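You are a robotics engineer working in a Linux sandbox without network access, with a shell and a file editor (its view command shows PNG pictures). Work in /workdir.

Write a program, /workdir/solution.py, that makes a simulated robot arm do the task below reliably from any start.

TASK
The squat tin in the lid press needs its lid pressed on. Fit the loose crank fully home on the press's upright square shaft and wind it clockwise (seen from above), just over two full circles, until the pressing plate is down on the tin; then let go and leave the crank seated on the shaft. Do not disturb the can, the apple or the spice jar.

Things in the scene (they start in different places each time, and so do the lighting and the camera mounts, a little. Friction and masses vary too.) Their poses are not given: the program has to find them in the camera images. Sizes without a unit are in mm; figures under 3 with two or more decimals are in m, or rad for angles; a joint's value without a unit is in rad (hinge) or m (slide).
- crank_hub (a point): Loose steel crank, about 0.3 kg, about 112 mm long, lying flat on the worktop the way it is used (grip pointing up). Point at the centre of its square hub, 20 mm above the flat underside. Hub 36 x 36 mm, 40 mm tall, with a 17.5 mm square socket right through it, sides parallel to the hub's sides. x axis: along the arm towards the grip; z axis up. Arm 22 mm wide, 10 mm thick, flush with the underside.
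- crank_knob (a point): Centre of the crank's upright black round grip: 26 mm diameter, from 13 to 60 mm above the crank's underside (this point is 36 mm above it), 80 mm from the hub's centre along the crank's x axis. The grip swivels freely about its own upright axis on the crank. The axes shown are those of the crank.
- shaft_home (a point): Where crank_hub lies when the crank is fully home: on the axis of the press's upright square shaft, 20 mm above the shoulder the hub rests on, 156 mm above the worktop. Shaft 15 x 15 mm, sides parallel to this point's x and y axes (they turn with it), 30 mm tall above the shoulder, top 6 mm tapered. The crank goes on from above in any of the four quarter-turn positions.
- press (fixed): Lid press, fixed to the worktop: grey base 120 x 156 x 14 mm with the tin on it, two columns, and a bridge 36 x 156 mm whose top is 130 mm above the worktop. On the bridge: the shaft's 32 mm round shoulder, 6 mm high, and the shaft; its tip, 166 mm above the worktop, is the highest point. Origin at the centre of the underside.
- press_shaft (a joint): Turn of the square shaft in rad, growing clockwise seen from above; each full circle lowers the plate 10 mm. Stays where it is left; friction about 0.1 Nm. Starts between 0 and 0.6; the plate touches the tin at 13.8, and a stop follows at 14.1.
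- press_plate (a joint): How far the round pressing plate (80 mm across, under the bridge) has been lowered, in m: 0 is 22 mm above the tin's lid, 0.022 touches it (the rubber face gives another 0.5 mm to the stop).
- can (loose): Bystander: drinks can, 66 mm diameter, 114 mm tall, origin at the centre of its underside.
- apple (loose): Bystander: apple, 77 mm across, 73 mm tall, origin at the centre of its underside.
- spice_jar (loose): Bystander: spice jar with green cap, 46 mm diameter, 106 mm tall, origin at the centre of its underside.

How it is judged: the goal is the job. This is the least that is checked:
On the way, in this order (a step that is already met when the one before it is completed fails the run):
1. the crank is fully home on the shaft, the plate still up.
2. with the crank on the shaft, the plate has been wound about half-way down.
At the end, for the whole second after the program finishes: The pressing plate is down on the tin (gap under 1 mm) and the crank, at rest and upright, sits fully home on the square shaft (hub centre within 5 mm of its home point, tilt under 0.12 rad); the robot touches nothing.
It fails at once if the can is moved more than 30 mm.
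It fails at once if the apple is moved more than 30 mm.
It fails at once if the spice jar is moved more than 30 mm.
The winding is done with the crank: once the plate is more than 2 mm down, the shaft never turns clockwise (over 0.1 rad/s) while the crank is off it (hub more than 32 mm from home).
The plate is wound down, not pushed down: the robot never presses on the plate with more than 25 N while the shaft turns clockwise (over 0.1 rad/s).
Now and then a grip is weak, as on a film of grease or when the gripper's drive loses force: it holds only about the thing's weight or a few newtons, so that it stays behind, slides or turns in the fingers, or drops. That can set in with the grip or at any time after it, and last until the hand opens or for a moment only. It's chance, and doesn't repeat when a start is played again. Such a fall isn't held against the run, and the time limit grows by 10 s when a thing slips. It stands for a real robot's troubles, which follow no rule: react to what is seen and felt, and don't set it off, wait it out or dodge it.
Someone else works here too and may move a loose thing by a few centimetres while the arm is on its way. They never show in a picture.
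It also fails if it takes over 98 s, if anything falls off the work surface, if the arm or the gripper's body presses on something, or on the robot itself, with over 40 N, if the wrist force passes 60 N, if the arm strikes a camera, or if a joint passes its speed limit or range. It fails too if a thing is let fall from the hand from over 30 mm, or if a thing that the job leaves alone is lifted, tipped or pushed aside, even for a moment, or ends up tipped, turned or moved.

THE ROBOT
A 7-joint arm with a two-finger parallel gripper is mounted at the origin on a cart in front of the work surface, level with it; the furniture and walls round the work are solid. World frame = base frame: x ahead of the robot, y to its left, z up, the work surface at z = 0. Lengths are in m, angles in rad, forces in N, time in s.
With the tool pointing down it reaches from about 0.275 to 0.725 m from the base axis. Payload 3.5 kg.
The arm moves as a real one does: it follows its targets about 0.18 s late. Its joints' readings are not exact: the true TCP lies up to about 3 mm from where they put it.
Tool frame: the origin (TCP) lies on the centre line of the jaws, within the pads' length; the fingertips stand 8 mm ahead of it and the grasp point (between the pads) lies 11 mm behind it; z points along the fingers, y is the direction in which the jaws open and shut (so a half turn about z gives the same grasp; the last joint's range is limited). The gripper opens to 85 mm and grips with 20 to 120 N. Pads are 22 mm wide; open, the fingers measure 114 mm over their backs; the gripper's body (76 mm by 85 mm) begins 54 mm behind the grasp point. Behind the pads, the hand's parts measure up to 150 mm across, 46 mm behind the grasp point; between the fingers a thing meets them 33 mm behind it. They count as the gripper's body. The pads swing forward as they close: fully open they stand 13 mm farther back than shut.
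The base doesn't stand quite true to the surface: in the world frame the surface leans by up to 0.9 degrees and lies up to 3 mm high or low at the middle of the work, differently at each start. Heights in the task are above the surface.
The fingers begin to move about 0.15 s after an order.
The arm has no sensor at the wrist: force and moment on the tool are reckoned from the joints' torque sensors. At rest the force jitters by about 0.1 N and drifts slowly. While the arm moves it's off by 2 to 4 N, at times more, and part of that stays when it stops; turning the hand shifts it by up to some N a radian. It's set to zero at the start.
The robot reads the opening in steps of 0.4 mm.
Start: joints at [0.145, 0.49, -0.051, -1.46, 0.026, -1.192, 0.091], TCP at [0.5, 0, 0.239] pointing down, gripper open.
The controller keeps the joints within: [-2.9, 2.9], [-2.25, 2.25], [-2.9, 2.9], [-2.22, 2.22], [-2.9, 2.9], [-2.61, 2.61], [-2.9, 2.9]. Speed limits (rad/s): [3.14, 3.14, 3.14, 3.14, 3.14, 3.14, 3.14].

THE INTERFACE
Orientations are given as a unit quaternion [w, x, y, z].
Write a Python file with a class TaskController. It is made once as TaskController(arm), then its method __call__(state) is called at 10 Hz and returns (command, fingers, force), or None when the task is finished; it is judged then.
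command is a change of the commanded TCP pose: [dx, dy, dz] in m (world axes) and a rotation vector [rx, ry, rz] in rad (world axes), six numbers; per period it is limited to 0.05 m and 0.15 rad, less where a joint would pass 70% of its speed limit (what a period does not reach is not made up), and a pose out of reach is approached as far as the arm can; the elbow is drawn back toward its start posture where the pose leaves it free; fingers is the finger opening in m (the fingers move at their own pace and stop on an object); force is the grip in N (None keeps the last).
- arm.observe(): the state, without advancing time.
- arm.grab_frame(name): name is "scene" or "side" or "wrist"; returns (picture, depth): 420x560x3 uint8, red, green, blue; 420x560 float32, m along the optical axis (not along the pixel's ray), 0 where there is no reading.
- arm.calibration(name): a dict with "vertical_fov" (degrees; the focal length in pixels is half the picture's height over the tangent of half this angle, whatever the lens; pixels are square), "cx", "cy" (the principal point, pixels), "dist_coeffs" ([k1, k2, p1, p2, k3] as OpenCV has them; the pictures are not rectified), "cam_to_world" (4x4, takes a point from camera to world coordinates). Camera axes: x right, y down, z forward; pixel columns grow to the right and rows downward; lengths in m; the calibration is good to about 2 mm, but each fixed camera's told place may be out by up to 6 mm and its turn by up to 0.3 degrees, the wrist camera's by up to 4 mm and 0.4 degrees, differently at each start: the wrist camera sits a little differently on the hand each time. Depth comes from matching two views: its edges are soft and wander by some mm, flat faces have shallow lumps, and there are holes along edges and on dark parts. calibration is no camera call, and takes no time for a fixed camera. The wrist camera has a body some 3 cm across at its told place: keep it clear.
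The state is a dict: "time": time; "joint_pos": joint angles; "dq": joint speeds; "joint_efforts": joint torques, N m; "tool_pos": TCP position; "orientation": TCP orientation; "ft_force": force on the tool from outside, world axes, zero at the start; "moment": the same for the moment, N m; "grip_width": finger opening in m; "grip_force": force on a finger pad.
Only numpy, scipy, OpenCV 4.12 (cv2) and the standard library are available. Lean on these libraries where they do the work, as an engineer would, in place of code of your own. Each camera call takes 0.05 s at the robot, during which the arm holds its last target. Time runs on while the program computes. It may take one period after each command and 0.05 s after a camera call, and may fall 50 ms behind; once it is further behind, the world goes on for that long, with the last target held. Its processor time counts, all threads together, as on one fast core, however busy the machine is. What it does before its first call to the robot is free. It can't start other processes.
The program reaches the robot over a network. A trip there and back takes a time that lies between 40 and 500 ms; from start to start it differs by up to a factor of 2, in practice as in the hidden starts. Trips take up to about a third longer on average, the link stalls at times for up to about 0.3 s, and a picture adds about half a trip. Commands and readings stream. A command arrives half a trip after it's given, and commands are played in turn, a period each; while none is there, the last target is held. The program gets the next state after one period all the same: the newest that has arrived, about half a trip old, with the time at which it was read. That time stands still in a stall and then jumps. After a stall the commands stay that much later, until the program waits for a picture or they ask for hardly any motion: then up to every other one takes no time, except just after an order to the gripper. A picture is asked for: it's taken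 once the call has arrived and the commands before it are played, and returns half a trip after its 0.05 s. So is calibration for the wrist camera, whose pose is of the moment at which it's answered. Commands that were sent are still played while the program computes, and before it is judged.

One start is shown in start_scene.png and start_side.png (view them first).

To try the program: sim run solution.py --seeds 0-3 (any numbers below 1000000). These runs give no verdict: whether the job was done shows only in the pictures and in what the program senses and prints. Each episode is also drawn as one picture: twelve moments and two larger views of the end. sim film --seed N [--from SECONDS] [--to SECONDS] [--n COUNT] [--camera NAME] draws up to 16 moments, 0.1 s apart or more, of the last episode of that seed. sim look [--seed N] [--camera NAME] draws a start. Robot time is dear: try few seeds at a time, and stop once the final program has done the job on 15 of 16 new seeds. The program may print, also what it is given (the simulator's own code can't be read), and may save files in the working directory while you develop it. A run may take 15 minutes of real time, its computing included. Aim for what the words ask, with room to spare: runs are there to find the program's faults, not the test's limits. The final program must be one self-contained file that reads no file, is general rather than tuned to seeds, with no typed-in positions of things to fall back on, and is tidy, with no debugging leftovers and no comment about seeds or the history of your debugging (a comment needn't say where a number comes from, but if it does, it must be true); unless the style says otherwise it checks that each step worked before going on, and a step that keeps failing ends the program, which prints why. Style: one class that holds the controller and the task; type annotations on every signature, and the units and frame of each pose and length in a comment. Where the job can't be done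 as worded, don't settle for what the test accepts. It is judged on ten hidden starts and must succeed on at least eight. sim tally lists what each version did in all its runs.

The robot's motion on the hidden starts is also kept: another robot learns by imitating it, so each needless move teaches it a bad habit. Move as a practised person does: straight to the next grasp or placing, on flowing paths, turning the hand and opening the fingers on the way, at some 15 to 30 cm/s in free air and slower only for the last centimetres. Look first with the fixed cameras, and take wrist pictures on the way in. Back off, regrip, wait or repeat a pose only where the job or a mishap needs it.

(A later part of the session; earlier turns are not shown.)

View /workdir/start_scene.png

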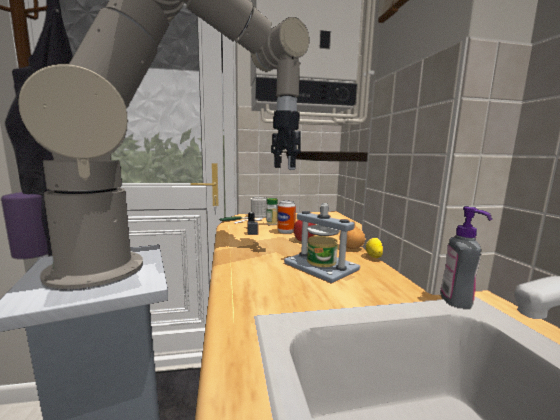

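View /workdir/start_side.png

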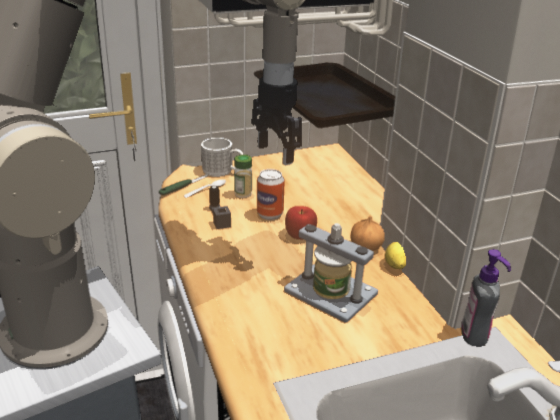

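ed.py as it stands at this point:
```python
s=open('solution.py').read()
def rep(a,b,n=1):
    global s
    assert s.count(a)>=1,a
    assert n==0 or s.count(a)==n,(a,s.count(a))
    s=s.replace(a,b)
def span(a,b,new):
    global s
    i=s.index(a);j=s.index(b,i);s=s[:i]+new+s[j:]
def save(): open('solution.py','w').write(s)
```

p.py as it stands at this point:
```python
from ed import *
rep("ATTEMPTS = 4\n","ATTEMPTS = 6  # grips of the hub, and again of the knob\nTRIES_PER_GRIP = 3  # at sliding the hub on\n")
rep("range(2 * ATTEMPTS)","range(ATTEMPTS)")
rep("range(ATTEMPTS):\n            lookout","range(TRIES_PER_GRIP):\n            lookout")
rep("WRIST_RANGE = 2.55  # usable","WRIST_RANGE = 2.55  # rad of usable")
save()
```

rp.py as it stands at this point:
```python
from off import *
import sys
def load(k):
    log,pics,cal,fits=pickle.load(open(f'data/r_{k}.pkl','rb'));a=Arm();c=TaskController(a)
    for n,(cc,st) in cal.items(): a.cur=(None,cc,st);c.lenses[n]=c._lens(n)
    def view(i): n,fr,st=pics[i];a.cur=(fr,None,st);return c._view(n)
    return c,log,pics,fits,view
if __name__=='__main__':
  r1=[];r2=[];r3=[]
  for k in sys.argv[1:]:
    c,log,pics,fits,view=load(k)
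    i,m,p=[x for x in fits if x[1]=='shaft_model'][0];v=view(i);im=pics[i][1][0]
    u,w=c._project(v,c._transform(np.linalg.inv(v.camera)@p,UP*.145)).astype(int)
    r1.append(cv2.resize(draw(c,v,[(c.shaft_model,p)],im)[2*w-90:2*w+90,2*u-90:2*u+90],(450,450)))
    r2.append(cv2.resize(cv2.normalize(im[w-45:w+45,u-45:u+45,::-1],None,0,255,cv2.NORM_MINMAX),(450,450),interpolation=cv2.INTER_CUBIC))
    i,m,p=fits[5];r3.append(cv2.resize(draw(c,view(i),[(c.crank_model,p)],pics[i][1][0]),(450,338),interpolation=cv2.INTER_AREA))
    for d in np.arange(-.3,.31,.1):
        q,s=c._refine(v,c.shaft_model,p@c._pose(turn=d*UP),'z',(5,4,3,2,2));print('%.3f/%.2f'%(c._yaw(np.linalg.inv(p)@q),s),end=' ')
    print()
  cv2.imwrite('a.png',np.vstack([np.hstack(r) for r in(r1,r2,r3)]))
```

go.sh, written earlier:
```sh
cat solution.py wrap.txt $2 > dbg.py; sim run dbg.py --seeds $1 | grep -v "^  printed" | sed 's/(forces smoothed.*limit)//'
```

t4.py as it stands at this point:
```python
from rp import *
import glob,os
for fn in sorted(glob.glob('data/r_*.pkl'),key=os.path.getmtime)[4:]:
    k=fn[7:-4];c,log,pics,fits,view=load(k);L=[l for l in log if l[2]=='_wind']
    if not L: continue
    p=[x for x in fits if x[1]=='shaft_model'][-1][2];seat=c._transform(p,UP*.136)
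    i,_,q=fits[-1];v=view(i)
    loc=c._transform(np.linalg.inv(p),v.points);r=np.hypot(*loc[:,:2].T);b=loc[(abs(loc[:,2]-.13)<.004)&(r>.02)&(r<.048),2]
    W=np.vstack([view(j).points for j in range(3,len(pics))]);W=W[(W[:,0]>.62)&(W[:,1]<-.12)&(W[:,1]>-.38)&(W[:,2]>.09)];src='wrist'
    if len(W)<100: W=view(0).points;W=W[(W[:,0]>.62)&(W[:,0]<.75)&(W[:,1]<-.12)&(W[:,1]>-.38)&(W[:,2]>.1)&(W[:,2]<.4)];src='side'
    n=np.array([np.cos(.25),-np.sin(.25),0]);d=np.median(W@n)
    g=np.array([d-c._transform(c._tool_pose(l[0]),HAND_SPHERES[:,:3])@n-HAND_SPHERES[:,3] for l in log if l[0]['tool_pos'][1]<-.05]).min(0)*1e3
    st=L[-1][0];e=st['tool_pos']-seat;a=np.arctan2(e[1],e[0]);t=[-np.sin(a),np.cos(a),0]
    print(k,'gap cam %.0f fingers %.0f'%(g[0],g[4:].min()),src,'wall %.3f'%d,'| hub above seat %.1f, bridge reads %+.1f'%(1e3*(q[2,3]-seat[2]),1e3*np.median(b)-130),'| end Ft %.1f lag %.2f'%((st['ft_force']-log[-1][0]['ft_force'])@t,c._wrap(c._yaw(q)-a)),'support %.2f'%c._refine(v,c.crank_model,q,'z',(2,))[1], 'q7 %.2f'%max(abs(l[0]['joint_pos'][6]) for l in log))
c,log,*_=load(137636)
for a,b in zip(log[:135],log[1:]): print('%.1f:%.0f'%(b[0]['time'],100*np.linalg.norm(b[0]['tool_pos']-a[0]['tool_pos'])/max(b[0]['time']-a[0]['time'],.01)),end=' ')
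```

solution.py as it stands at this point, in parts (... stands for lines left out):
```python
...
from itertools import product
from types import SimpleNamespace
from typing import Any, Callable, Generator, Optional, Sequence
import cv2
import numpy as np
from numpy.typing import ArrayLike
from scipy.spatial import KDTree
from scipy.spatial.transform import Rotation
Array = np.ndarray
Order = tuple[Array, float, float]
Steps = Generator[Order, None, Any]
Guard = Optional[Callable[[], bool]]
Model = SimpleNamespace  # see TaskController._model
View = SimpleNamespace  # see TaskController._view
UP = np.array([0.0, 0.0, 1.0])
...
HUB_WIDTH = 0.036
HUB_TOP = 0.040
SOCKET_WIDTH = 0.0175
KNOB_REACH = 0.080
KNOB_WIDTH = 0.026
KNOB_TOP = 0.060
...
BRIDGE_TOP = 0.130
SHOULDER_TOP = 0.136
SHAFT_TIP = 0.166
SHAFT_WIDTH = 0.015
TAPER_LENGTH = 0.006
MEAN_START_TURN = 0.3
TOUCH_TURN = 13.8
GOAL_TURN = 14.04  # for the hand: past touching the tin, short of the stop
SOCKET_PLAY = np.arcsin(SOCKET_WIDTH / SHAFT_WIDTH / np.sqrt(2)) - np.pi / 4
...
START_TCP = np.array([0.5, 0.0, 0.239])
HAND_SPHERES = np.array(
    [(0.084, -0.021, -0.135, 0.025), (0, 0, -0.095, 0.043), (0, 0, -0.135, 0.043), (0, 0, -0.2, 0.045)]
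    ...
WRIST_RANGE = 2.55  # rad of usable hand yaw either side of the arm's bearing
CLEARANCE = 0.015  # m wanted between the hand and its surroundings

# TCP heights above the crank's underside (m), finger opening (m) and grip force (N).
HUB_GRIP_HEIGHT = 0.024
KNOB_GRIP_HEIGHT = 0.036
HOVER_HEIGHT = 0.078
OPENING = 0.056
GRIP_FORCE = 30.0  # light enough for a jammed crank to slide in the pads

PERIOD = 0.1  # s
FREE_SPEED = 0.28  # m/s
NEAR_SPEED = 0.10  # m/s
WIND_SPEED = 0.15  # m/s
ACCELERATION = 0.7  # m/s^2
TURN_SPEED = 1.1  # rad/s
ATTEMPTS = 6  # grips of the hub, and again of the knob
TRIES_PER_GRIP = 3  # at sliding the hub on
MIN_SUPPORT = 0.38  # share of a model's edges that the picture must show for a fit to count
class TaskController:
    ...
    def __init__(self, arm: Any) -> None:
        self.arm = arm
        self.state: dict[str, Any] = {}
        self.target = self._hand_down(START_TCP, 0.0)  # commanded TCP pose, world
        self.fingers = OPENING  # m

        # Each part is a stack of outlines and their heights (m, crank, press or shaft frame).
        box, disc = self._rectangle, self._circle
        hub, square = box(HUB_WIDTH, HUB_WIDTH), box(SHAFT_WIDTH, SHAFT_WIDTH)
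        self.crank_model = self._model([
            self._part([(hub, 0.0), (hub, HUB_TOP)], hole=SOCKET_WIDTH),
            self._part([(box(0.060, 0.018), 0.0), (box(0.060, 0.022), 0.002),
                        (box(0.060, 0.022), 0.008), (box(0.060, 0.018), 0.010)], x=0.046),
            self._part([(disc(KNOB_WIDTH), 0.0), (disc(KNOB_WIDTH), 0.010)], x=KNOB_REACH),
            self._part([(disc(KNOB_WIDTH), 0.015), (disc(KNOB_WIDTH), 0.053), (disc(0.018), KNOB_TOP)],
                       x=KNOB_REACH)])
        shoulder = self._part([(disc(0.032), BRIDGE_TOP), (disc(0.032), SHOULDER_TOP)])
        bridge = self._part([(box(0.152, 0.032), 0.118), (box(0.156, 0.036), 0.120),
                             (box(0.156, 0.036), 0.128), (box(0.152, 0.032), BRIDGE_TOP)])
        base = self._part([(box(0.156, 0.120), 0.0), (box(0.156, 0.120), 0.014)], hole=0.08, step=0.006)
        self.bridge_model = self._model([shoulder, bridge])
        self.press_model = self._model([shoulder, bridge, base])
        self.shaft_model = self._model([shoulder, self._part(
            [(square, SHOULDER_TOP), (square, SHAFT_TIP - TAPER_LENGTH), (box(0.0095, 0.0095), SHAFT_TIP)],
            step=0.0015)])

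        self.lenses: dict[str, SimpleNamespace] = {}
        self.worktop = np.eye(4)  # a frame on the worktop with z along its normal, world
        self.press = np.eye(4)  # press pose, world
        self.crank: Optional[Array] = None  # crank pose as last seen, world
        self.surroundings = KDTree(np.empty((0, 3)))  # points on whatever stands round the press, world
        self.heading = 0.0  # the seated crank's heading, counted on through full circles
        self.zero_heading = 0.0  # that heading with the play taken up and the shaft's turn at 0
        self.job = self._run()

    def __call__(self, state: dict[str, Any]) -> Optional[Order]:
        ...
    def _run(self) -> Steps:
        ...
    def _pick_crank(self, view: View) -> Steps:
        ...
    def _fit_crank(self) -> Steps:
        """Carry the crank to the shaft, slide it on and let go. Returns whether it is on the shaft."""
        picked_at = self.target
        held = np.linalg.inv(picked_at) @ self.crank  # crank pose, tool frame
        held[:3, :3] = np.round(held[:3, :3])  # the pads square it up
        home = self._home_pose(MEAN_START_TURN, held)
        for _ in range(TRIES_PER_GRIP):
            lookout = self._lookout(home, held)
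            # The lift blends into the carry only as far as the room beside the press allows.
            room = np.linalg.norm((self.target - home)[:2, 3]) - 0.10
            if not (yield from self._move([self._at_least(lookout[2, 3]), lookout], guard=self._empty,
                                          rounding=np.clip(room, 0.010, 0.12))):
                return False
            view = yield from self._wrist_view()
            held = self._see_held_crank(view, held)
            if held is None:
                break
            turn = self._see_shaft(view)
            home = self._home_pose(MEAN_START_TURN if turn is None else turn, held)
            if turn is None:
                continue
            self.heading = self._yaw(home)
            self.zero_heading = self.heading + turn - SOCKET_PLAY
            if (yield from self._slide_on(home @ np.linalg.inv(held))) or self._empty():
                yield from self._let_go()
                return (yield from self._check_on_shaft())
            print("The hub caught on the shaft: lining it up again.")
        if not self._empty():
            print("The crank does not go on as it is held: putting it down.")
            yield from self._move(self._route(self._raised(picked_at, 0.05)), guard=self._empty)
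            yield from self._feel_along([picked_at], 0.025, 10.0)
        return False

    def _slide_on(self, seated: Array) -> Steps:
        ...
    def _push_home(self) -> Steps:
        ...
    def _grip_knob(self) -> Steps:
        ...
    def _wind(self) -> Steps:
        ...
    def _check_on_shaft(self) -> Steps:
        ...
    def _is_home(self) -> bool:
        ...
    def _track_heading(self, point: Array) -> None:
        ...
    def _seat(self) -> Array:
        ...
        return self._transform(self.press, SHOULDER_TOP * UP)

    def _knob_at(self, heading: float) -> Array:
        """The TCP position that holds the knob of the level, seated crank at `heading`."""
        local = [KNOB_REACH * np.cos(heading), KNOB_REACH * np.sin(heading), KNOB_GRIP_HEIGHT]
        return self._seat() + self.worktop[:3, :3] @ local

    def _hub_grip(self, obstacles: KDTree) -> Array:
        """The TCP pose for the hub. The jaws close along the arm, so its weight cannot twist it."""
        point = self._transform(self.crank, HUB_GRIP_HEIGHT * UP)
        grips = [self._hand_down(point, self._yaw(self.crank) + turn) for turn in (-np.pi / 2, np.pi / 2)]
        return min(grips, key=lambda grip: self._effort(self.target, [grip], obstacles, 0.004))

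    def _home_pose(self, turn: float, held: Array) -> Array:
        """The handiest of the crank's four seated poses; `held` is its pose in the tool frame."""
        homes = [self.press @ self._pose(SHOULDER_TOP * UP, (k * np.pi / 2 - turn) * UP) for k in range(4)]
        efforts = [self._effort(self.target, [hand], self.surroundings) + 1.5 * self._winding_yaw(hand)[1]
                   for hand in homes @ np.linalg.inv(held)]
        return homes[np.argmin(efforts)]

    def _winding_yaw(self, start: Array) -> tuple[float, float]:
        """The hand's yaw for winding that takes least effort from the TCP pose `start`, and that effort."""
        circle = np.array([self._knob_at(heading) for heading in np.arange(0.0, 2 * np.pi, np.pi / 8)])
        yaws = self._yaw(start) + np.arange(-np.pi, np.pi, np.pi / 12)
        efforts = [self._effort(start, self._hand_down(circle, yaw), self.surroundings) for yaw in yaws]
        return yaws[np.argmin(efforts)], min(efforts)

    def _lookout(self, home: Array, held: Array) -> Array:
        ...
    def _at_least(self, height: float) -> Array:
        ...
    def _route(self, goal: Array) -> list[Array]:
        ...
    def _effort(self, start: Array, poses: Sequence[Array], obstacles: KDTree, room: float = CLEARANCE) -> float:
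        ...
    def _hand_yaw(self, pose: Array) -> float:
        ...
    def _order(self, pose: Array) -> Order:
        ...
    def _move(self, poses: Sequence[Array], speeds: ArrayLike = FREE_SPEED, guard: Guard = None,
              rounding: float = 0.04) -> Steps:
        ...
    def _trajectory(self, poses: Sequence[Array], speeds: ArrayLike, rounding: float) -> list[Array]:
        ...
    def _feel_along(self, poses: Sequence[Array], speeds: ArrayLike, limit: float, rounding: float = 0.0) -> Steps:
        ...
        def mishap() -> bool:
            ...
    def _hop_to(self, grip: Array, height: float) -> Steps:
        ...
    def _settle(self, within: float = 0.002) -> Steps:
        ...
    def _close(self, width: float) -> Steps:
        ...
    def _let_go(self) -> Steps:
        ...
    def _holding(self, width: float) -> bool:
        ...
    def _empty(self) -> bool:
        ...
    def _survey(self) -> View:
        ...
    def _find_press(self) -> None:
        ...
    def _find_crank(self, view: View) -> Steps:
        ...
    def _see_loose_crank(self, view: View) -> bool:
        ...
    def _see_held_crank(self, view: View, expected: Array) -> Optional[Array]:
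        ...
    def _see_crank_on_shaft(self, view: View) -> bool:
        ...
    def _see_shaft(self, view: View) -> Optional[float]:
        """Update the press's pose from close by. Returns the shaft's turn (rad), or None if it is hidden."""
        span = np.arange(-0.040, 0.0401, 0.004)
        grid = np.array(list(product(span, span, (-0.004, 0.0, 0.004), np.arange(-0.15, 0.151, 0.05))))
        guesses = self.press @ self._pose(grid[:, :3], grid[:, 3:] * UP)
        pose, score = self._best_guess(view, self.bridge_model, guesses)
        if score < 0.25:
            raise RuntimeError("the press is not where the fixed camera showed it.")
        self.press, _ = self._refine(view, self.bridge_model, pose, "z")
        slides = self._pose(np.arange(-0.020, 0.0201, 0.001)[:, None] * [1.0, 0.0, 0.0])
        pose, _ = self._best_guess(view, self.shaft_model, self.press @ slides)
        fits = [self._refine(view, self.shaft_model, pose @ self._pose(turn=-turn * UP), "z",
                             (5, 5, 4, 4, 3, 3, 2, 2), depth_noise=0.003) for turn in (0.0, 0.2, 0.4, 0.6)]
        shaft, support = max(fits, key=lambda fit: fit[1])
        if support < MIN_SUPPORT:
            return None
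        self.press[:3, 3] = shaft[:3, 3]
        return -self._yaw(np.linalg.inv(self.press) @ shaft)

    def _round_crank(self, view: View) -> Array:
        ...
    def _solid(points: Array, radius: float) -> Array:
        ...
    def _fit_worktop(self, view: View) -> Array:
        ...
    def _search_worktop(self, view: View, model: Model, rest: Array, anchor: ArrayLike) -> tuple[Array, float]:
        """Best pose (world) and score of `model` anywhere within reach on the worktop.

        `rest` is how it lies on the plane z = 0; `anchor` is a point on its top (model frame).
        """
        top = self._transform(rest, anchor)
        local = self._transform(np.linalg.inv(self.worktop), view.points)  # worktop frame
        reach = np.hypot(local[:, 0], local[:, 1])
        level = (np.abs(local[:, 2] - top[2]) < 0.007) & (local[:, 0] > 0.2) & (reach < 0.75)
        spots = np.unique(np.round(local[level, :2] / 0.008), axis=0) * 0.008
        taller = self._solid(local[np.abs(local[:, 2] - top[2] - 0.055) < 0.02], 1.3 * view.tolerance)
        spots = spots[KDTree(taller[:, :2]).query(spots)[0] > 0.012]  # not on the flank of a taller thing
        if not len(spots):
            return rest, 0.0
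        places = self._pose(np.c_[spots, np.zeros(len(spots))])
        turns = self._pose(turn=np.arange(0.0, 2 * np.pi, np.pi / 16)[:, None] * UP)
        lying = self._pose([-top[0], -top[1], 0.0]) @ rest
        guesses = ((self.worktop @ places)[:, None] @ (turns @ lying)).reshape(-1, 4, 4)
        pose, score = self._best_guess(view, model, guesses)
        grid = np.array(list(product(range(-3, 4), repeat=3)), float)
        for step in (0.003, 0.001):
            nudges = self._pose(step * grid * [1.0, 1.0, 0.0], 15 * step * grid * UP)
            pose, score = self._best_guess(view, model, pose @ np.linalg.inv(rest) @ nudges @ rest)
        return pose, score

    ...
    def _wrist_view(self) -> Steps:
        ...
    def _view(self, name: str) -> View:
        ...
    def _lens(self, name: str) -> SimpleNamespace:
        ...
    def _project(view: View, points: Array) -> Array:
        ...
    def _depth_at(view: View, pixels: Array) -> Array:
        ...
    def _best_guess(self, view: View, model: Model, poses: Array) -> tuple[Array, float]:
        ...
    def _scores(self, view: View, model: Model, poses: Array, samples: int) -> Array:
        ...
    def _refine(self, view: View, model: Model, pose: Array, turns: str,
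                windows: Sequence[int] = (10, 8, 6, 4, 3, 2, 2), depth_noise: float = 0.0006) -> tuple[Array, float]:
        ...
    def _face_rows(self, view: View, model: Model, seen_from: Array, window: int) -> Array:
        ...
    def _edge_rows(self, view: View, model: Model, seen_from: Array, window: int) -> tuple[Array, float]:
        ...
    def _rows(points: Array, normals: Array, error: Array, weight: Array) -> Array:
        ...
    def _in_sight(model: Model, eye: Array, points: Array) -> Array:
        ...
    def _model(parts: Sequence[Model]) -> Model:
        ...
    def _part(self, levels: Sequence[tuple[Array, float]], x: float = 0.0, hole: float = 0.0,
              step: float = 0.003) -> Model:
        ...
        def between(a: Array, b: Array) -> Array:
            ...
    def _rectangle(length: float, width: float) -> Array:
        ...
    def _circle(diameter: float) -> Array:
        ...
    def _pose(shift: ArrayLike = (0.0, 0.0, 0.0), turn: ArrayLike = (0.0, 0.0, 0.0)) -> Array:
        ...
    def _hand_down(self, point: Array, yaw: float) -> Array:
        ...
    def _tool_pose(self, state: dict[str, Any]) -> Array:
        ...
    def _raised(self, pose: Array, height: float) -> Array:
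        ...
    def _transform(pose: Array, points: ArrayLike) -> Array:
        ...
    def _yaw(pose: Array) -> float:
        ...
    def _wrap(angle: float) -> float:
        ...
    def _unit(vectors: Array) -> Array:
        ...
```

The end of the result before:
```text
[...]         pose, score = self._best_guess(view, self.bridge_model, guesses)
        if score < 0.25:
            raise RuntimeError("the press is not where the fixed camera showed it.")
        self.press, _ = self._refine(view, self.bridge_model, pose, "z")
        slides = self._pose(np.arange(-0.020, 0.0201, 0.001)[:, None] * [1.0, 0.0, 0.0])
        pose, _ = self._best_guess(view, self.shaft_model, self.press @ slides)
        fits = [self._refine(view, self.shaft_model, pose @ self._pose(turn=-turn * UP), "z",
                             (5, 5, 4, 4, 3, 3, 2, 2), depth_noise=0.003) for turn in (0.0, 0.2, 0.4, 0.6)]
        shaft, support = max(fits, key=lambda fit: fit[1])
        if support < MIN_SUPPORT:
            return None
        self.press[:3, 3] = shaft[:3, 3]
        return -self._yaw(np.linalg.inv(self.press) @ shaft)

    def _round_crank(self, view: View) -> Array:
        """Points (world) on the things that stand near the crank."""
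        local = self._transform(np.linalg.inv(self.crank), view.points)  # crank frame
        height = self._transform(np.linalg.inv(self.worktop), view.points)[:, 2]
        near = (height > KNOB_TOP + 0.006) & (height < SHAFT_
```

```bash
cd /workdir; cat > p.py <<'E'
from ed import *
span("    def _hub_grip(","    def _home_pose(",'''    def _hub_grip(self, obstacles: KDTree) -> Array:
        """The TCP pose for the hub.

        The jaws close along the crank's arm, so that its weight cannot twist it, unless `obstacles` are in the way.
        """
        point = self._transform(self.crank, HUB_GRIP_HEIGHT * UP)
        grips = [self._hand_down(point, self._yaw(self.crank) + turn) for turn in (-np.pi / 2, np.pi / 2, np.pi)]
        efforts = [self._effort(self.target, [grip], obstacles, 0.004) for grip in grips]
        return grips[np.argmin(np.add(efforts, [0.0, 0.0, 2.0]))]

''')
save()
E
python3 p.py; cat > t6.py <<'E'
from rp import *
import glob,os
o=[]
for fn in sorted(glob.glob('data/r_*.pkl'),key=os.path.getmtime):
    k=fn[7:-4];c,log,pics,fits,view=load(k);S=[j for j,x in enumerate(fits) if x[1]=='shaft_model']
    if not S: continue
    i,_,p=fits[S[0]];h=fits[S[0]-1][2];v=view(i);b,_=c._refine(v,c.bridge_model,p@c._pose(turn=0*UP),'') 
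    g=np.array(list(product(np.arange(-.004,.0041,.004),np.arange(-.004,.0041,.004),(0.002,),np.arange(-.1,.7,.05))))
    sb=c._best_guess(v,c.bridge_model,p@c._pose(g[:,:3],g[:,3:]*UP))[1]
    sh=c._refine(v,c.crank_model,h,'xy')[1];c._see_held_crank(v,np.linalg.inv(v.tool)@h)
    ss=c._refine(v,c.shaft_model,p,'z',(4,3,2))[1]
    c.worktop=c._fit_worktop(view(1));c.crank=fits[1][2];T=KDTree(np.vstack([c._round_crank(view(1)),c._round_crank(view(2))]))
    G=c._hand_down(c._transform(c.crank,.024*UP),c._yaw(c.crank)-np.pi/2);gap=(T.query(c._transform(G,HAND_SPHERES[:,:3]))[0]-HAND_SPHERES[:,3]).min()
    o.append((sb*100,sh*100,ss*100,gap*1e3))
print(np.sort(o,0).T)
E
python3 t6.py; cat > i2.txt <<'E'
TaskController._hub_grip=lambda s,o:s._hand_down(s._transform(s.crank,HUB_GRIP_HEIGHT*UP),s._yaw(s.crank)+np.pi)
E
bash go.sh 28 i2.txt
```

```text
[[ 45.2  46.9  46.9  48.4  48.5  49.6  51.7  54.   54.7  55.3  56.1  59.6  59.6  59.6  59.7  60.8  61.2  63.3  64.1  64.5  64.6  65.2  65.5  65.5  66.5  67.9  68.8]
 [ 50.3  54.5  60.3  60.6  62.1  62.4  62.5  63.   64.3  64.9  64.9  65.4  65.4  65.8  65.9  65.9  66.   67.1  67.4  67.4  68.2  68.6  68.8  72.1  72.2  73.1  73.9]
 [ 38.7  70.1  73.3  73.4  73.6  74.8  76.   77.5  77.5  77.5  78.4  79.1  79.2  80.7  80.7  80.8  80.8  81.   81.3  81.9  82.1  83.9  84.3  84.3  84.6  85.2  85.3]
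 [ 24.8  26.1  27.5  27.9  29.   30.2  30.4  36.8  42.9  51.9  55.   55.2  60.7  61.6  64.2  64.8  65.1  65.7  71.   74.7  74.8  76.1  79.2  85.9  90.1  92.6 102.4]]
seed 28: ran (86.22 s, 1.15 s of it while the program computed)
  peaks : {'wrist_N': 13.91, 'joint_speed': 0.43}
    0.7 loose True [441.2 163.    2.3] [118.    0.3  -0.7]
    3.0 loose True [441.5 159.    2.1] [117.9   0.3  -0.7]
    4.5 _pick_crank True peak 4 yaw -62 w 35.5
    7.3 held None
    The crank does not go on as it is held: putting it down.
    The crank is not on the shaft: fetching it again.
    12.3 loose False [441.5 159.    2.1] [117.9   0.3  -0.7]
    15.0 loose True [442.2 162.5   1.6] [118.3   0.4  -0.7]
    17.4 loose True [442.8 159.3   2.4] [118.2   0.3  -0.7]
    18.9 _pick_crank True peak 5 yaw -62 w 35.5
    21.7 held None
    The crank does not go on as it is held: putting it down.
    The crank is not on the shaft: fetching it again.
    26.6 loose False [442.8 159.3   2.4] [118.2   0.3  -0.7]
    29.4 loose True [443.5 162.9   1.7] [118.8   0.4  -0.7]
    31.7 loose True [444.3 159.8   2.6] [118.6   0.4  -0.7]
    33.1 _pick_crank True peak 5 yaw -61 w 35.5
    36.0 held None
    The crank does not go on as it is held: putting it down.
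    The crank is not on the shaft: fetching it again.
    41.0 loose False [444.3 159.8   2.6] [118.6   0.4  -0.7]
    43.7 loose True [445.  163.3   1.8] [119.5   0.4  -0.7]
    46.1 loose True [445.9 160.2   2.6] [119.3   0.4  -0.7]
    47.5 _pick_crank True peak 5 yaw -61 w 35.5
    50.4 held None
    The crank does not go on as it is held: putting it down.
    The crank is not on the shaft: fetching it again.
    55.4 loose False [445.9 160.2   2.6] [119.3   0.4  -0.7]
    58.1 loose True [446.9 163.1   2. ] [120.    0.4  -0.7]
    60.5 loose True [447.3 160.8   2.6] [119.8   0.4  -0.7]
    62.0 _pick_crank True peak 5 yaw -60 w 35.5
    64.8 held [ 3.8  0.1 27. ] [ 180.    -8.  -179.7]
    64.8 shaft 0.021 [ 523.6 -165.5    2.9] [-116.6    0.4    0.7] coarse err [-13.1  -4.7   0.4]
    67.4 _slide_on False peak 17 yaw -118 w 35.5
    The hub caught on the shaft: lining it up again.
    68.7 held [ 3.9  0.1 27.1] [ 180.    -8.  -179.7]
    68.7 shaft 0.009 [ 519.9 -165.4    2.2] [-116.5    0.4    0.7] coarse err [ 3.8 -0.1  0.6]
    71.2 _slide_on True peak 3 yaw -117 w 35.5
    71.9 onshaft True [ -1.7   0.3 156.6] [179.1   5.1   0. ] 0.44
    74.1 _grip_knob True peak 6 yaw -117 w 25.1
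    82.8 _wind None peak 14 yaw -117 w 25.1
    84.8 onshaft True [  0.6   0.8 155.8] [93.2  0.9 -0.4] 0.77
    Done: the crank is home and the shaft stands at 13.90 rad.
    key 164887
seed 28 drawn, picture: /workdir/pics/film_74_28.png
1 run
```

```bash
cd /workdir; cat > p.py <<'E'
from ed import *
span("    def _hub_grip(","    def _home_pose(",'''    def _hub_grip(self, obstacles: KDTree) -> Array:
        """The TCP pose for the hub. The jaws close along the crank's arm, so its weight cannot twist it."""
        point = self._transform(self.crank, HUB_GRIP_HEIGHT * UP)
        grips = [self._hand_down(point, self._yaw(self.crank) + turn) for turn in (-np.pi / 2, np.pi / 2)]
        return min(grips, key=lambda grip: self._effort(self.target, [grip], obstacles, 0.004))

''')
rep("GRIP_FORCE = 30.0  # light enough for a jammed crank to slide in the pads","GRIP_FORCE = 30.0  # light, so that a jammed crank can give in the pads")
rep("        pose, score = self._best_guess(view, model, guesses)\n","        pose, score = self._best_guess(view, model, guesses)\n")
save()
E
python3 p.py; for r in 300-307 308-315; do sim run solution.py --seeds $r --film | grep -Ev "printed|drawn" | sed 's/(forces smoothed.*limit)//'; done; sim tally | tail -2
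python3 - <<'E'
import cv2,glob,numpy as np,os
r=[]
for s in range(300,316):
    im=cv2.imread(max(glob.glob(f'pics/film_*_{s}.png'),key=os.path.getmtime))[675:,600:]
    r.append(cv2.resize(im[110:380,180:480],None,fx=1.5,fy=1.5,interpolation=2))
cv2.imwrite('a.png',np.vstack([np.hstack(r[i:i+4]) for i in range(0,16,4)]))
E
```

View /workdir/a.png

```text
seed 300: ran (24.5 s, 0.34 s of it while the program computed)
  peaks : {'wrist_N': 19.55, 'joint_speed': 0.31}; upsets: ['crank was moved 15 mm at 1.4 s']
    Done: the crank is home and the shaft stands at 13.86 rad.
seed 301: ran (22.89 s, 0.38 s of it while the program computed)
  peaks : {'wrist_N': 15.08, 'joint_speed': 0.29}; upsets: ['crank was moved 23 mm at 1.2 s']
    Done: the crank is home and the shaft stands at 13.90 rad.
seed 302: ran (24.82 s, 0.43 s of it while the program computed)
  peaks : {'wrist_N': 16.19, 'joint_speed': 0.27}; upsets: ['crank was moved 35 mm at 1.4 s']
    Done: the crank is home and the shaft stands at 13.90 rad.
seed 303: ran (25.13 s, 0.42 s of it while the program computed)
  peaks : {'wrist_N': 18.29, 'joint_speed': 0.43}
    Done: the crank is home and the shaft stands at 13.86 rad.
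seed 304: ran (23.78 s, 0.35 s of it while the program computed)
  peaks : {'wrist_N': 15.61, 'joint_speed': 0.21}
    Done: the crank is home and the shaft stands at 13.90 rad.
seed 305: ran (25.52 s, 0.46 s of it while the program computed)
  peaks : {'wrist_N': 13.63, 'joint_speed': 0.22}; upsets: ['crank was moved 32 mm at 1.2 s']
    Done: the crank is home and the shaft stands at 13.90 rad.
seed 306: ran (26.05 s, 0.42 s of it while the program computed)
  peaks : {'wrist_N': 18.44, 'joint_speed': 0.28}; upsets: ['crank was moved 31 mm at 1.5 s']
    Done: the crank is home and the shaft stands at 13.90 rad.
seed 307: ran (23.73 s, 0.35 s of it while the program computed)
  peaks : {'wrist_N': 17.47, 'joint_speed': 0.21}
    Done: the crank is home and the shaft stands at 13.90 rad.
8 run
seed 308: ran (24.7 s, 0.33 s of it while the program computed)
  peaks : {'wrist_N': 20.01, 'joint_speed': 0.26}; upsets: ['crank was moved 21 mm at 1.3 s']
    Done: the crank is home and the shaft stands at 13.90 rad.
seed 309: ran (24.48 s, 0.38 s of it while the program computed)
  peaks : {'wrist_N': 17.56, 'joint_speed': 0.25}
    Done: the crank is home and the shaft stands at 13.91 rad.
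seed 310: ran (23.21 s, 0.31 s of it while the program computed)
  peaks : {'wrist_N': 16.17, 'joint_speed': 0.22}
    Done: the crank is home and the shaft stands at 13.85 rad.
seed 311: ran (23.82 s, 0.35 s of it while the program computed)
  peaks : {'wrist_N': 15.79, 'joint_speed': 0.2}
    Done: the crank is home and the shaft stands at 13.89 rad.
seed 312: ran (25.16 s, 0.34 s of it while the program computed)
  peaks : {'wrist_N': 18.38, 'joint_speed': 0.3}; upsets: ['crank was moved 31 mm at 1.6 s']
    Done: the crank is home and the shaft stands at 13.86 rad.
seed 313: ran (27.65 s, 0.57 s of it while the program computed)
  peaks : {'wrist_N': 48.55, 'joint_speed': 0.31}; upsets: ['crank was moved 16 mm at 1.2 s']
    The hub caught on the shaft: lining it up again.
    Done: the crank is home and the shaft stands at 13.87 rad.
seed 314: ran (24.97 s, 0.28 s of it while the program computed)
  peaks : {'wrist_N': 16.59, 'joint_speed': 0.26}; upsets: ['crank was moved 18 mm at 1.5 s']
    Done: the crank is home and the shaft stands at 13.89 rad.
seed 315: ran (23.82 s, 0.4 s of it while the program computed)
  peaks : {'wrist_N': 20.78, 'joint_speed': 0.22}
    Done: the crank is home and the shaft stands at 13.90 rad.
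8 run
version 22, dbg.py: 1 runs, on seeds 28; peak wrist force 14 N, highest fall 0 mm, largest shift of a thing to be left alone 0 mm
version 23, solution.py as it stands: 16 runs, on seeds 300-315; peak wrist force 48 N, highest fall 0 mm, largest shift of a thing to be left alone 0 mm
```

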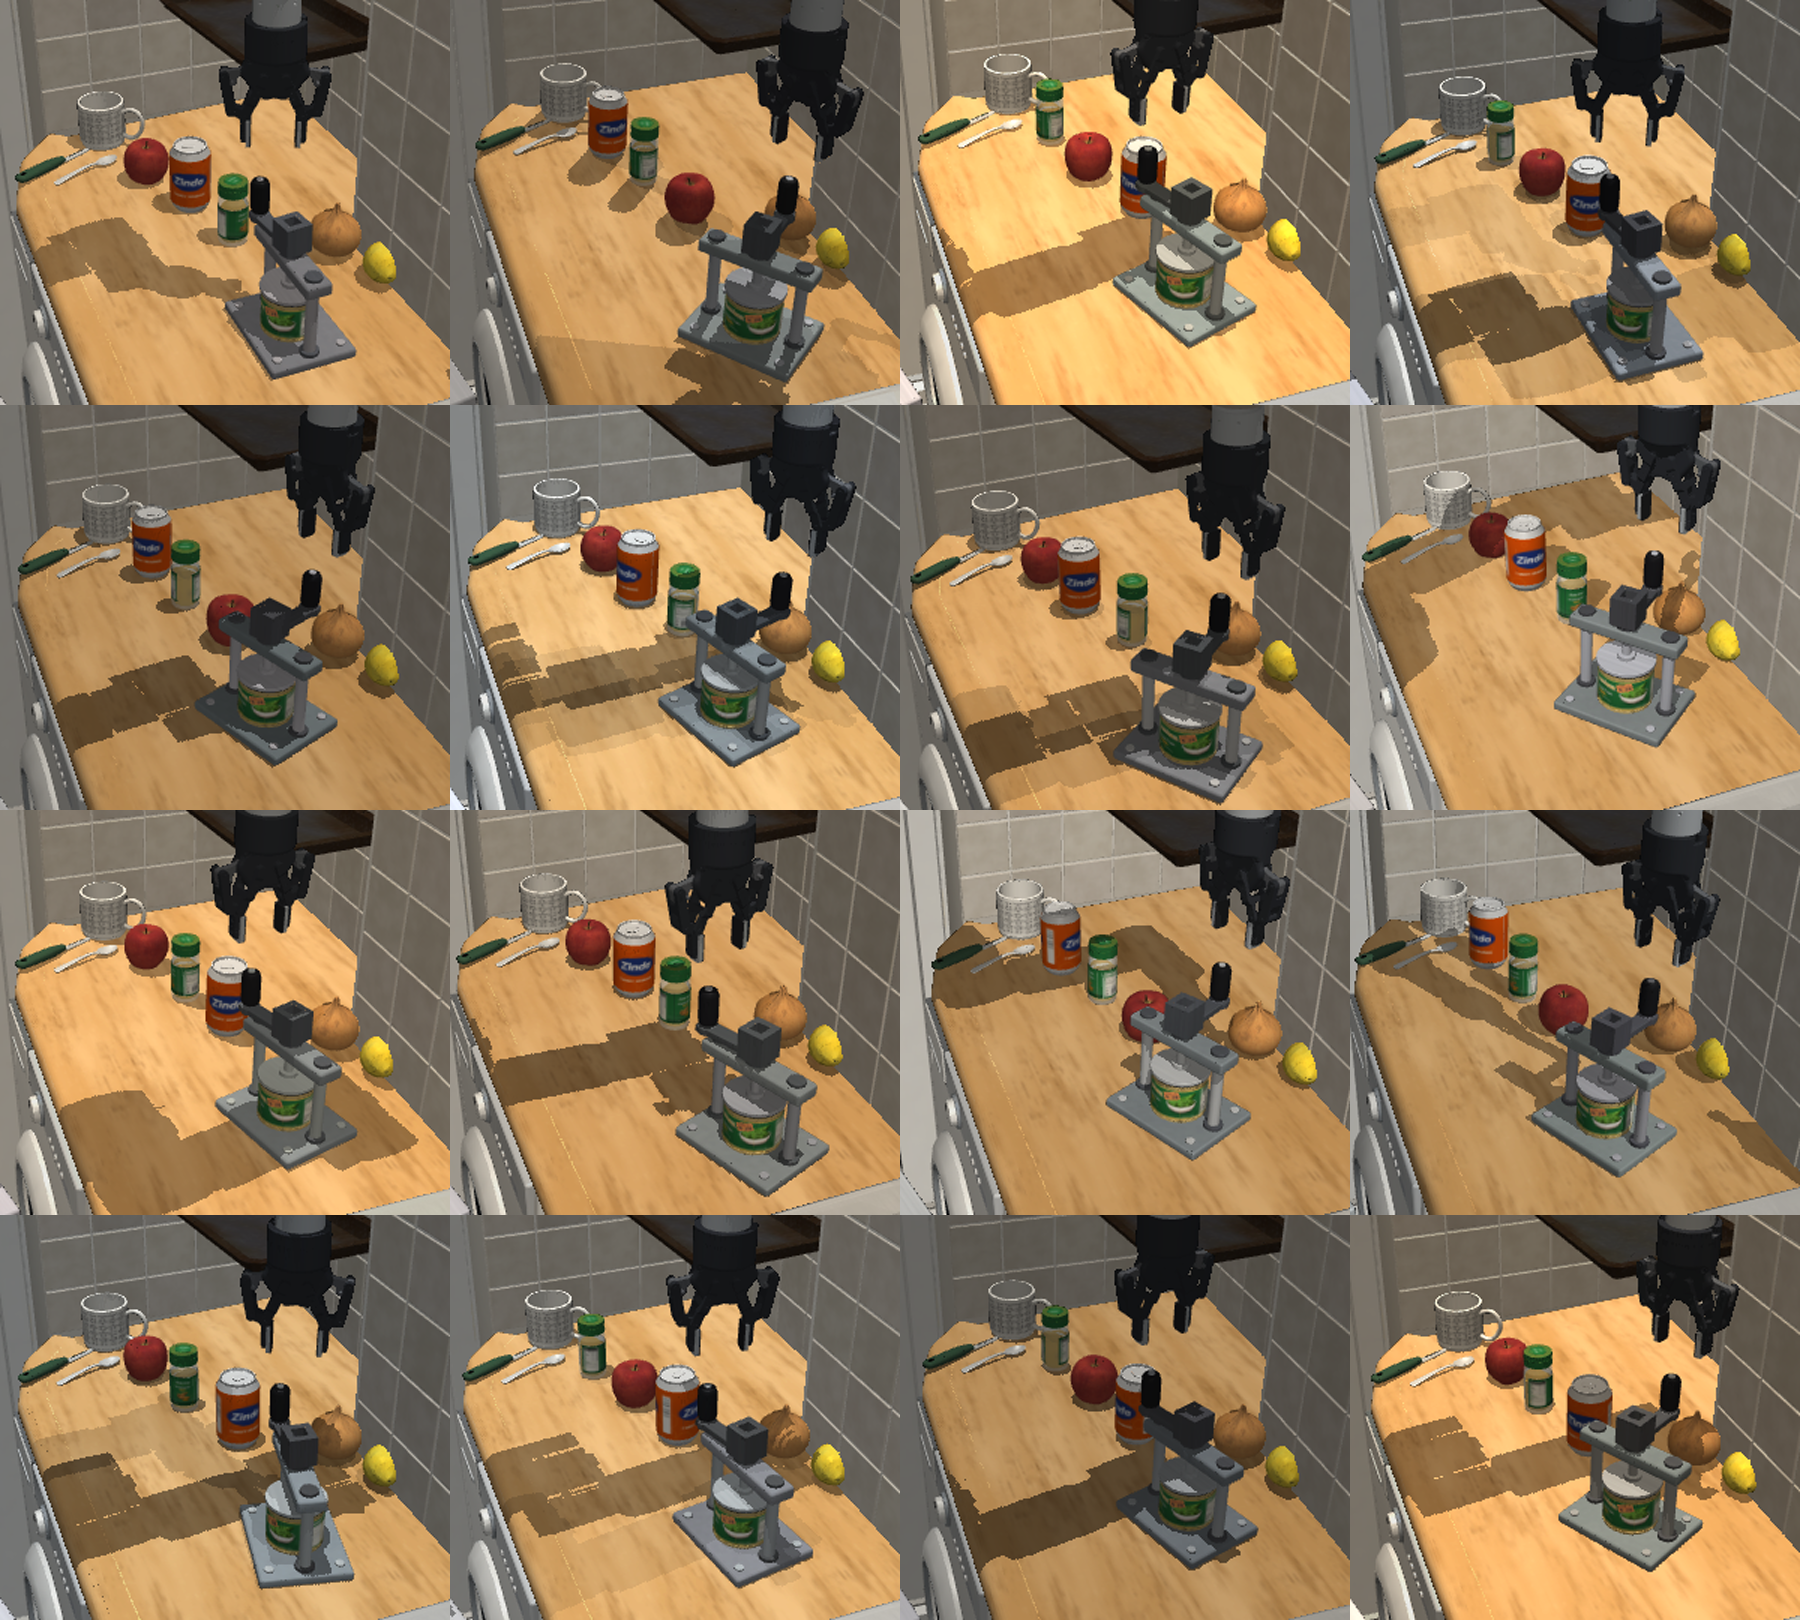

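```bash
cd /workdir; sim film --seed 313 --from 6.2 --to 12.2 --n 16 --camera wrist; cp pics/$(ls -t pics | head -1) b.png
```

View /workdir/b.png

```text
picture: /workdir/pics/part_2_313.png
```

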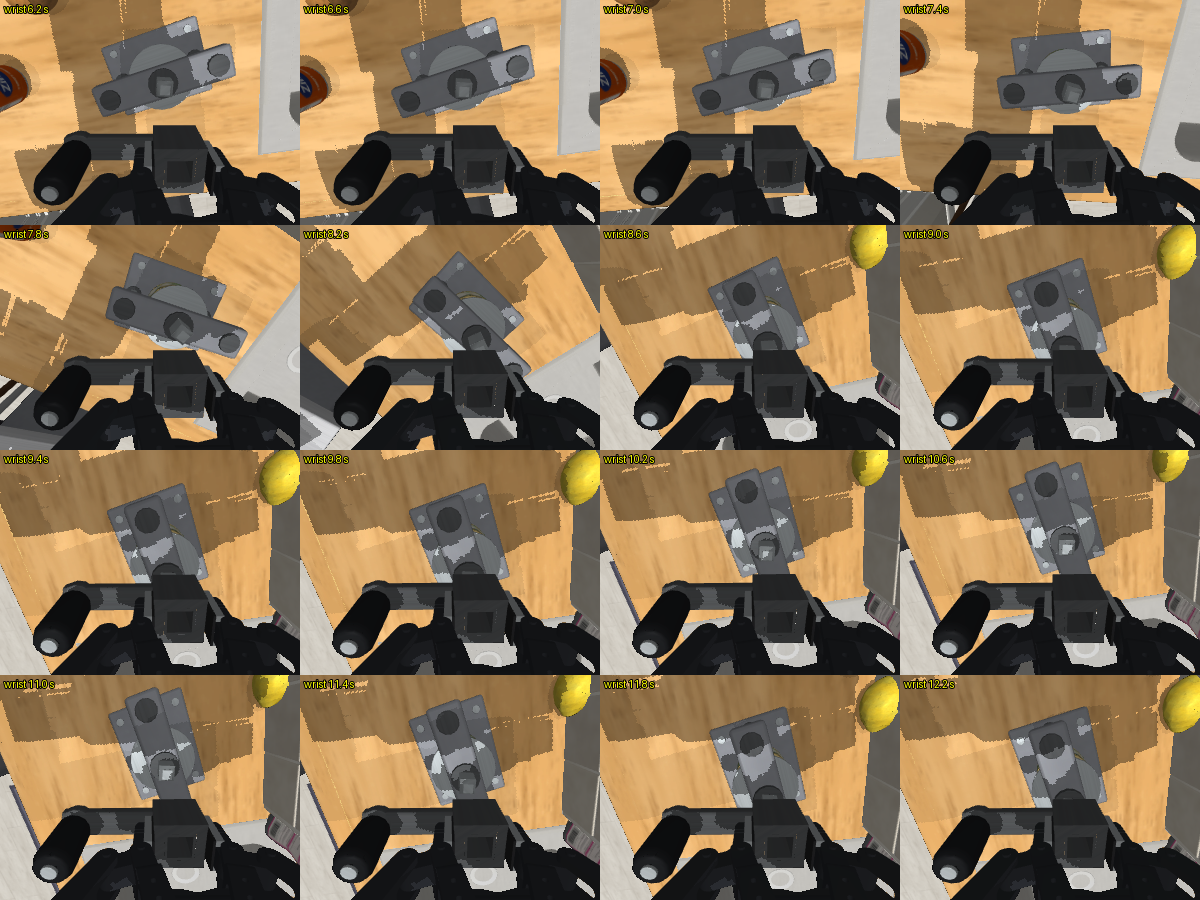

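```bash
cd /workdir; cat > p.py <<'E'
from ed import *
rep("        home = self._home_pose(MEAN_START_TURN, held)\n","""        # Chosen once: the camera's error cancels only if the hand hardly turns after it has seen the shaft.
        quarter = self._handiest_quarter(held)
        home = self._home_pose(quarter, MEAN_START_TURN)
""")
rep("self._home_pose(MEAN_START_TURN if turn is None else turn, held)","self._home_pose(quarter, MEAN_START_TURN if turn is None else turn)")
span("    def _home_pose(","    def _winding_yaw(",'''    def _home_pose(self, quarter: int, turn: float) -> Array:
        """The seated crank's pose in one of its four positions, with the shaft at `turn` (rad)."""
        return self.press @ self._pose(SHOULDER_TOP * UP, (quarter * np.pi / 2 - turn) * UP)

    def _handiest_quarter(self, held: Array) -> int:
        """The crank's position that is easiest to fit and then wind from; `held` is its pose in the tool frame."""
        hands = [self._home_pose(quarter, MEAN_START_TURN) @ np.linalg.inv(held) for quarter in range(4)]
        return int(np.argmin([self._effort(self.target, [hand], self.surroundings) + 1.5 * self._winding_yaw(hand)[1]
                              for hand in hands]))

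''')
save()
E
grep -c _handiest_quarter solution.py || python3 p.py; for r in 313 400-407 408-415; do sim run solution.py --seeds $r --film | grep -Ev "printed|drawn" | sed 's/(forces smoothed.*limit)//'; done; sim tally | tail -1
python3 - <<'E'
import cv2,glob,numpy as np,os,ast,re
r=[]
for s in range(400,416):
    im=cv2.imread(max(glob.glob(f'pics/film_*_{s}.png'),key=os.path.getmtime))[675:,600:]
    r.append(cv2.resize(im[110:380,180:480],None,fx=1.2,fy=1.2,interpolation=2))
cv2.imwrite('a.png',np.vstack([np.hstack(r[i:i+4]) for i in range(0,16,4)]))
s=open('solution.py').read()
for n in ast.walk(ast.parse(s)):
    if isinstance(n,ast.FunctionDef):
        if n.returns is None or any(a.annotation is None and a.arg!='self' for a in n.args.args): print('unannotated',n.name)
        if len(re.findall(r'\b'+n.name+r'\b',s))<2 and not n.name.startswith('__'): print('unused',n.name)
print([c for c in re.findall(r'^([A-Z_]+) =',s,re.M) if len(re.findall(r'\b'+c+r'\b',s))<2], re.findall('seed|open\(|pickle',s))
E
```

View /workdir/a.png

```text
0
seed 313: ran (24.13 s, 0.3 s of it while the program computed)
  peaks : {'wrist_N': 28.57, 'joint_speed': 0.26}; upsets: ['crank was moved 16 mm at 1.2 s']
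    Done: the crank is home and the shaft stands at 13.89 rad.
1 run
seed 400: ran (24.61 s, 0.42 s of it while the program computed)
  peaks : {'wrist_N': 16.58, 'joint_speed': 0.24}
    Done: the crank is home and the shaft stands at 13.87 rad.
seed 401: ran (24.97 s, 0.41 s of it while the program computed)
  peaks : {'wrist_N': 14.91, 'joint_speed': 0.4}; upsets: ['crank was moved 19 mm at 1.7 s']
    Done: the crank is home and the shaft stands at 13.86 rad.
seed 402: ran (29.29 s, 0.38 s of it while the program computed)
  peaks : {'wrist_N': 17.8, 'joint_speed': 0.31}; upsets: ['crank was moved 20 mm at 1.6 s']
    The crank is not on the shaft: fetching it again.
    Done: the crank is home and the shaft stands at 13.89 rad.
seed 403: ran (25.45 s, 0.42 s of it while the program computed)
  peaks : {'wrist_N': 14.79, 'joint_speed': 0.29}; upsets: ['crank was moved 28 mm at 1.7 s']
    Done: the crank is home and the shaft stands at 13.86 rad.
seed 404: ran (22.8 s, 0.36 s of it while the program computed)
  peaks : {'wrist_N': 17.83, 'joint_speed': 0.24}; upsets: ['crank was moved 27 mm at 1.1 s']
    Done: the crank is home and the shaft stands at 13.90 rad.
seed 405: ran (26.24 s, 0.32 s of it while the program computed)
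  peaks : {'wrist_N': 19.08, 'joint_speed': 0.3}
    Done: the crank is home and the shaft stands at 13.89 rad.
seed 406: ran (23.82 s, 0.37 s of it while the program computed)
  peaks : {'wrist_N': 16.98, 'joint_speed': 0.3}
    Done: the crank is home and the shaft stands at 13.90 rad.
seed 407: ran (24.96 s, 0.37 s of it while the program computed)
  peaks : {'wrist_N': 20.07, 'joint_speed': 0.21}
    Done: the crank is home and the shaft stands at 13.90 rad.
8 run
seed 408: ran (25.73 s, 0.39 s of it while the program computed)
  peaks : {'wrist_N': 18.74, 'joint_speed': 0.23}; upsets: ['crank was moved 26 mm at 1.6 s']
    Done: the crank is home and the shaft stands at 13.86 rad.
seed 409: ran (24.6 s, 0.3 s of it while the program computed)
  peaks : {'wrist_N': 15.35, 'joint_speed': 0.23}
    Done: the crank is home and the shaft stands at 13.88 rad.
seed 410: ran (23.95 s, 0.33 s of it while the program computed)
  peaks : {'wrist_N': 17.64, 'joint_speed': 0.26}
    Done: the crank is home and the shaft stands at 13.90 rad.
seed 411: ran (25.24 s, 0.38 s of it while the program computed)
  peaks : {'wrist_N': 16.28, 'joint_speed': 0.4}; upsets: ['crank was moved 29 mm at 1.8 s']
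    Done: the crank is home and the shaft stands at 13.86 rad.
seed 412: ran (24.42 s, 0.33 s of it while the program computed)
  peaks : {'wrist_N': 16.53, 'joint_speed': 0.22}
    Done: the crank is home and the shaft stands at 13.87 rad.
seed 413: ran (23.42 s, 0.28 s of it while the program computed)
  peaks : {'wrist_N': 15.71, 'joint_speed': 0.35}; upsets: ['crank was moved 29 mm at 1.2 s']
    Done: the crank is home and the shaft stands at 13.86 rad.
seed 414: ran (24.77 s, 0.38 s of it while the program computed)
  peaks : {'wrist_N': 14.83, 'joint_speed': 0.31}
    Done: the crank is home and the shaft stands at 13.86 rad.
seed 415: ran (23.74 s, 0.38 s of it while the program computed)
  peaks : {'wrist_N': 15.88, 'joint_speed': 0.26}
    Done: the crank is home and the shaft stands at 13.87 rad.
8 run
version 24, solution.py as it stands: 17 runs, on seeds 313,400-415; peak wrist force 29 N, highest fall 0 mm, largest shift of a thing to be left alone 0 mm
[] []
<stdin>:12: SyntaxWarning: invalid escape sequence '\('
```

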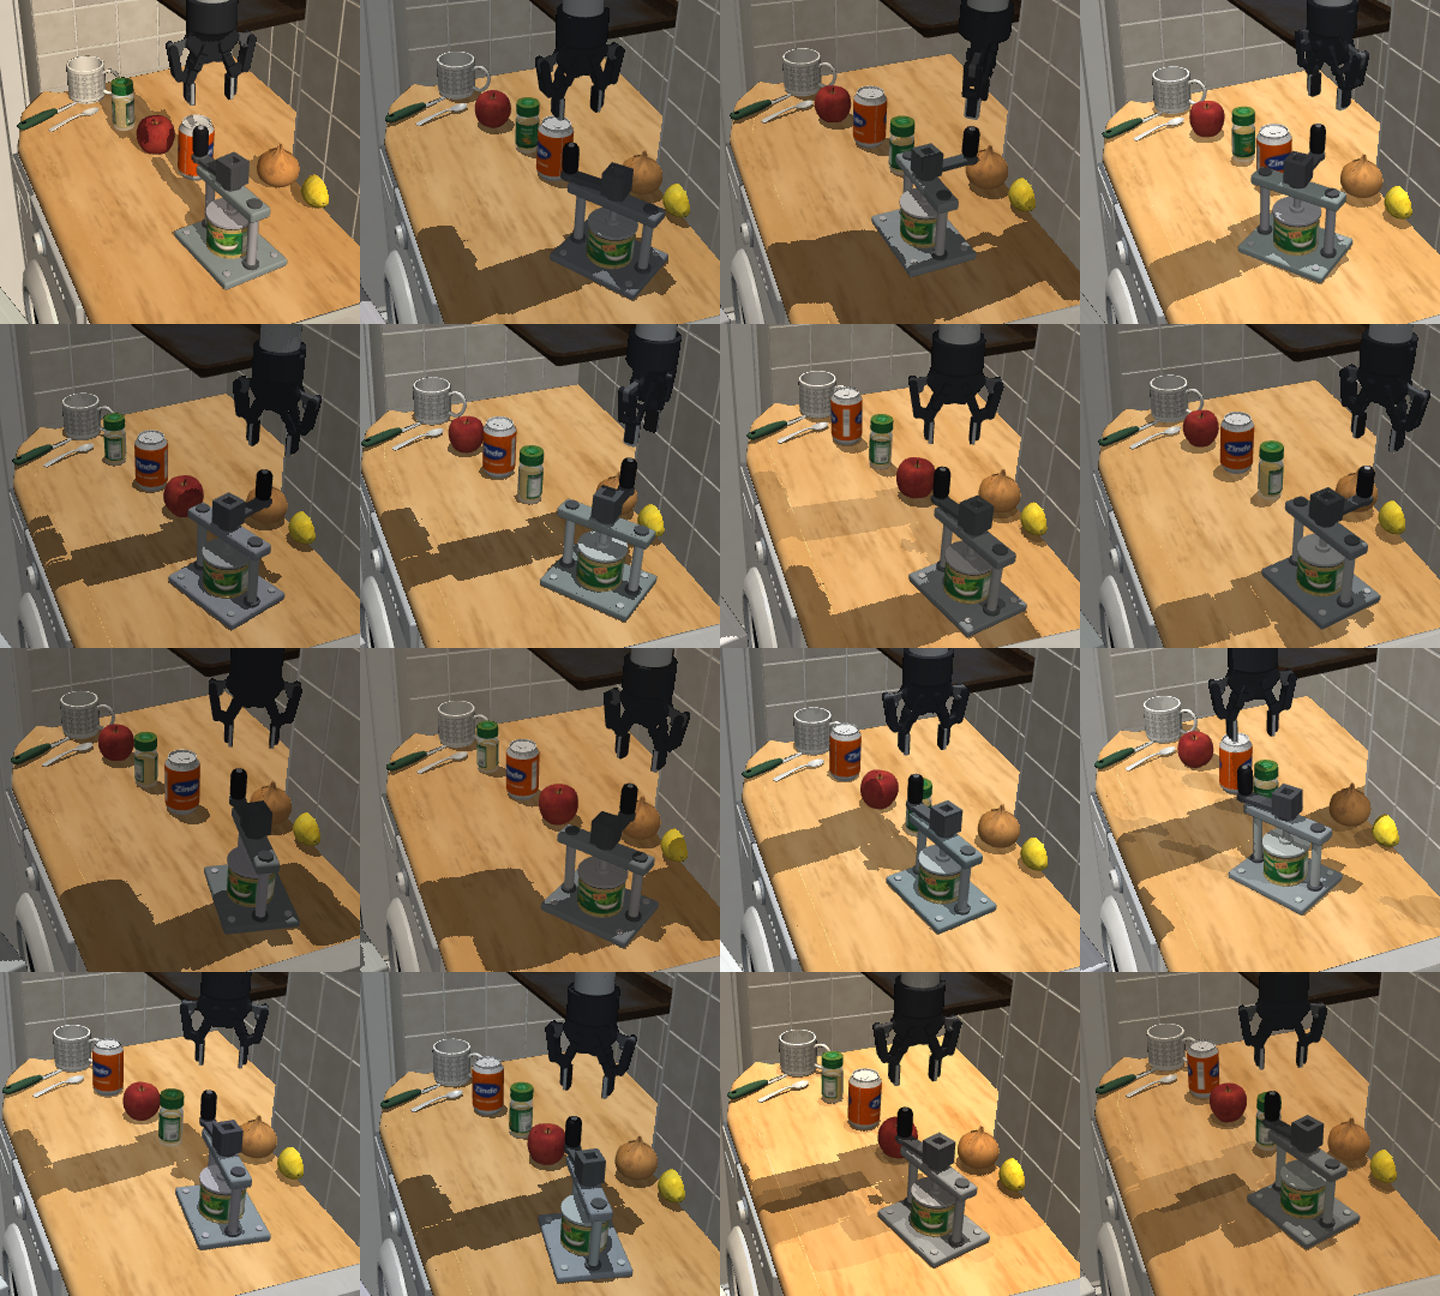

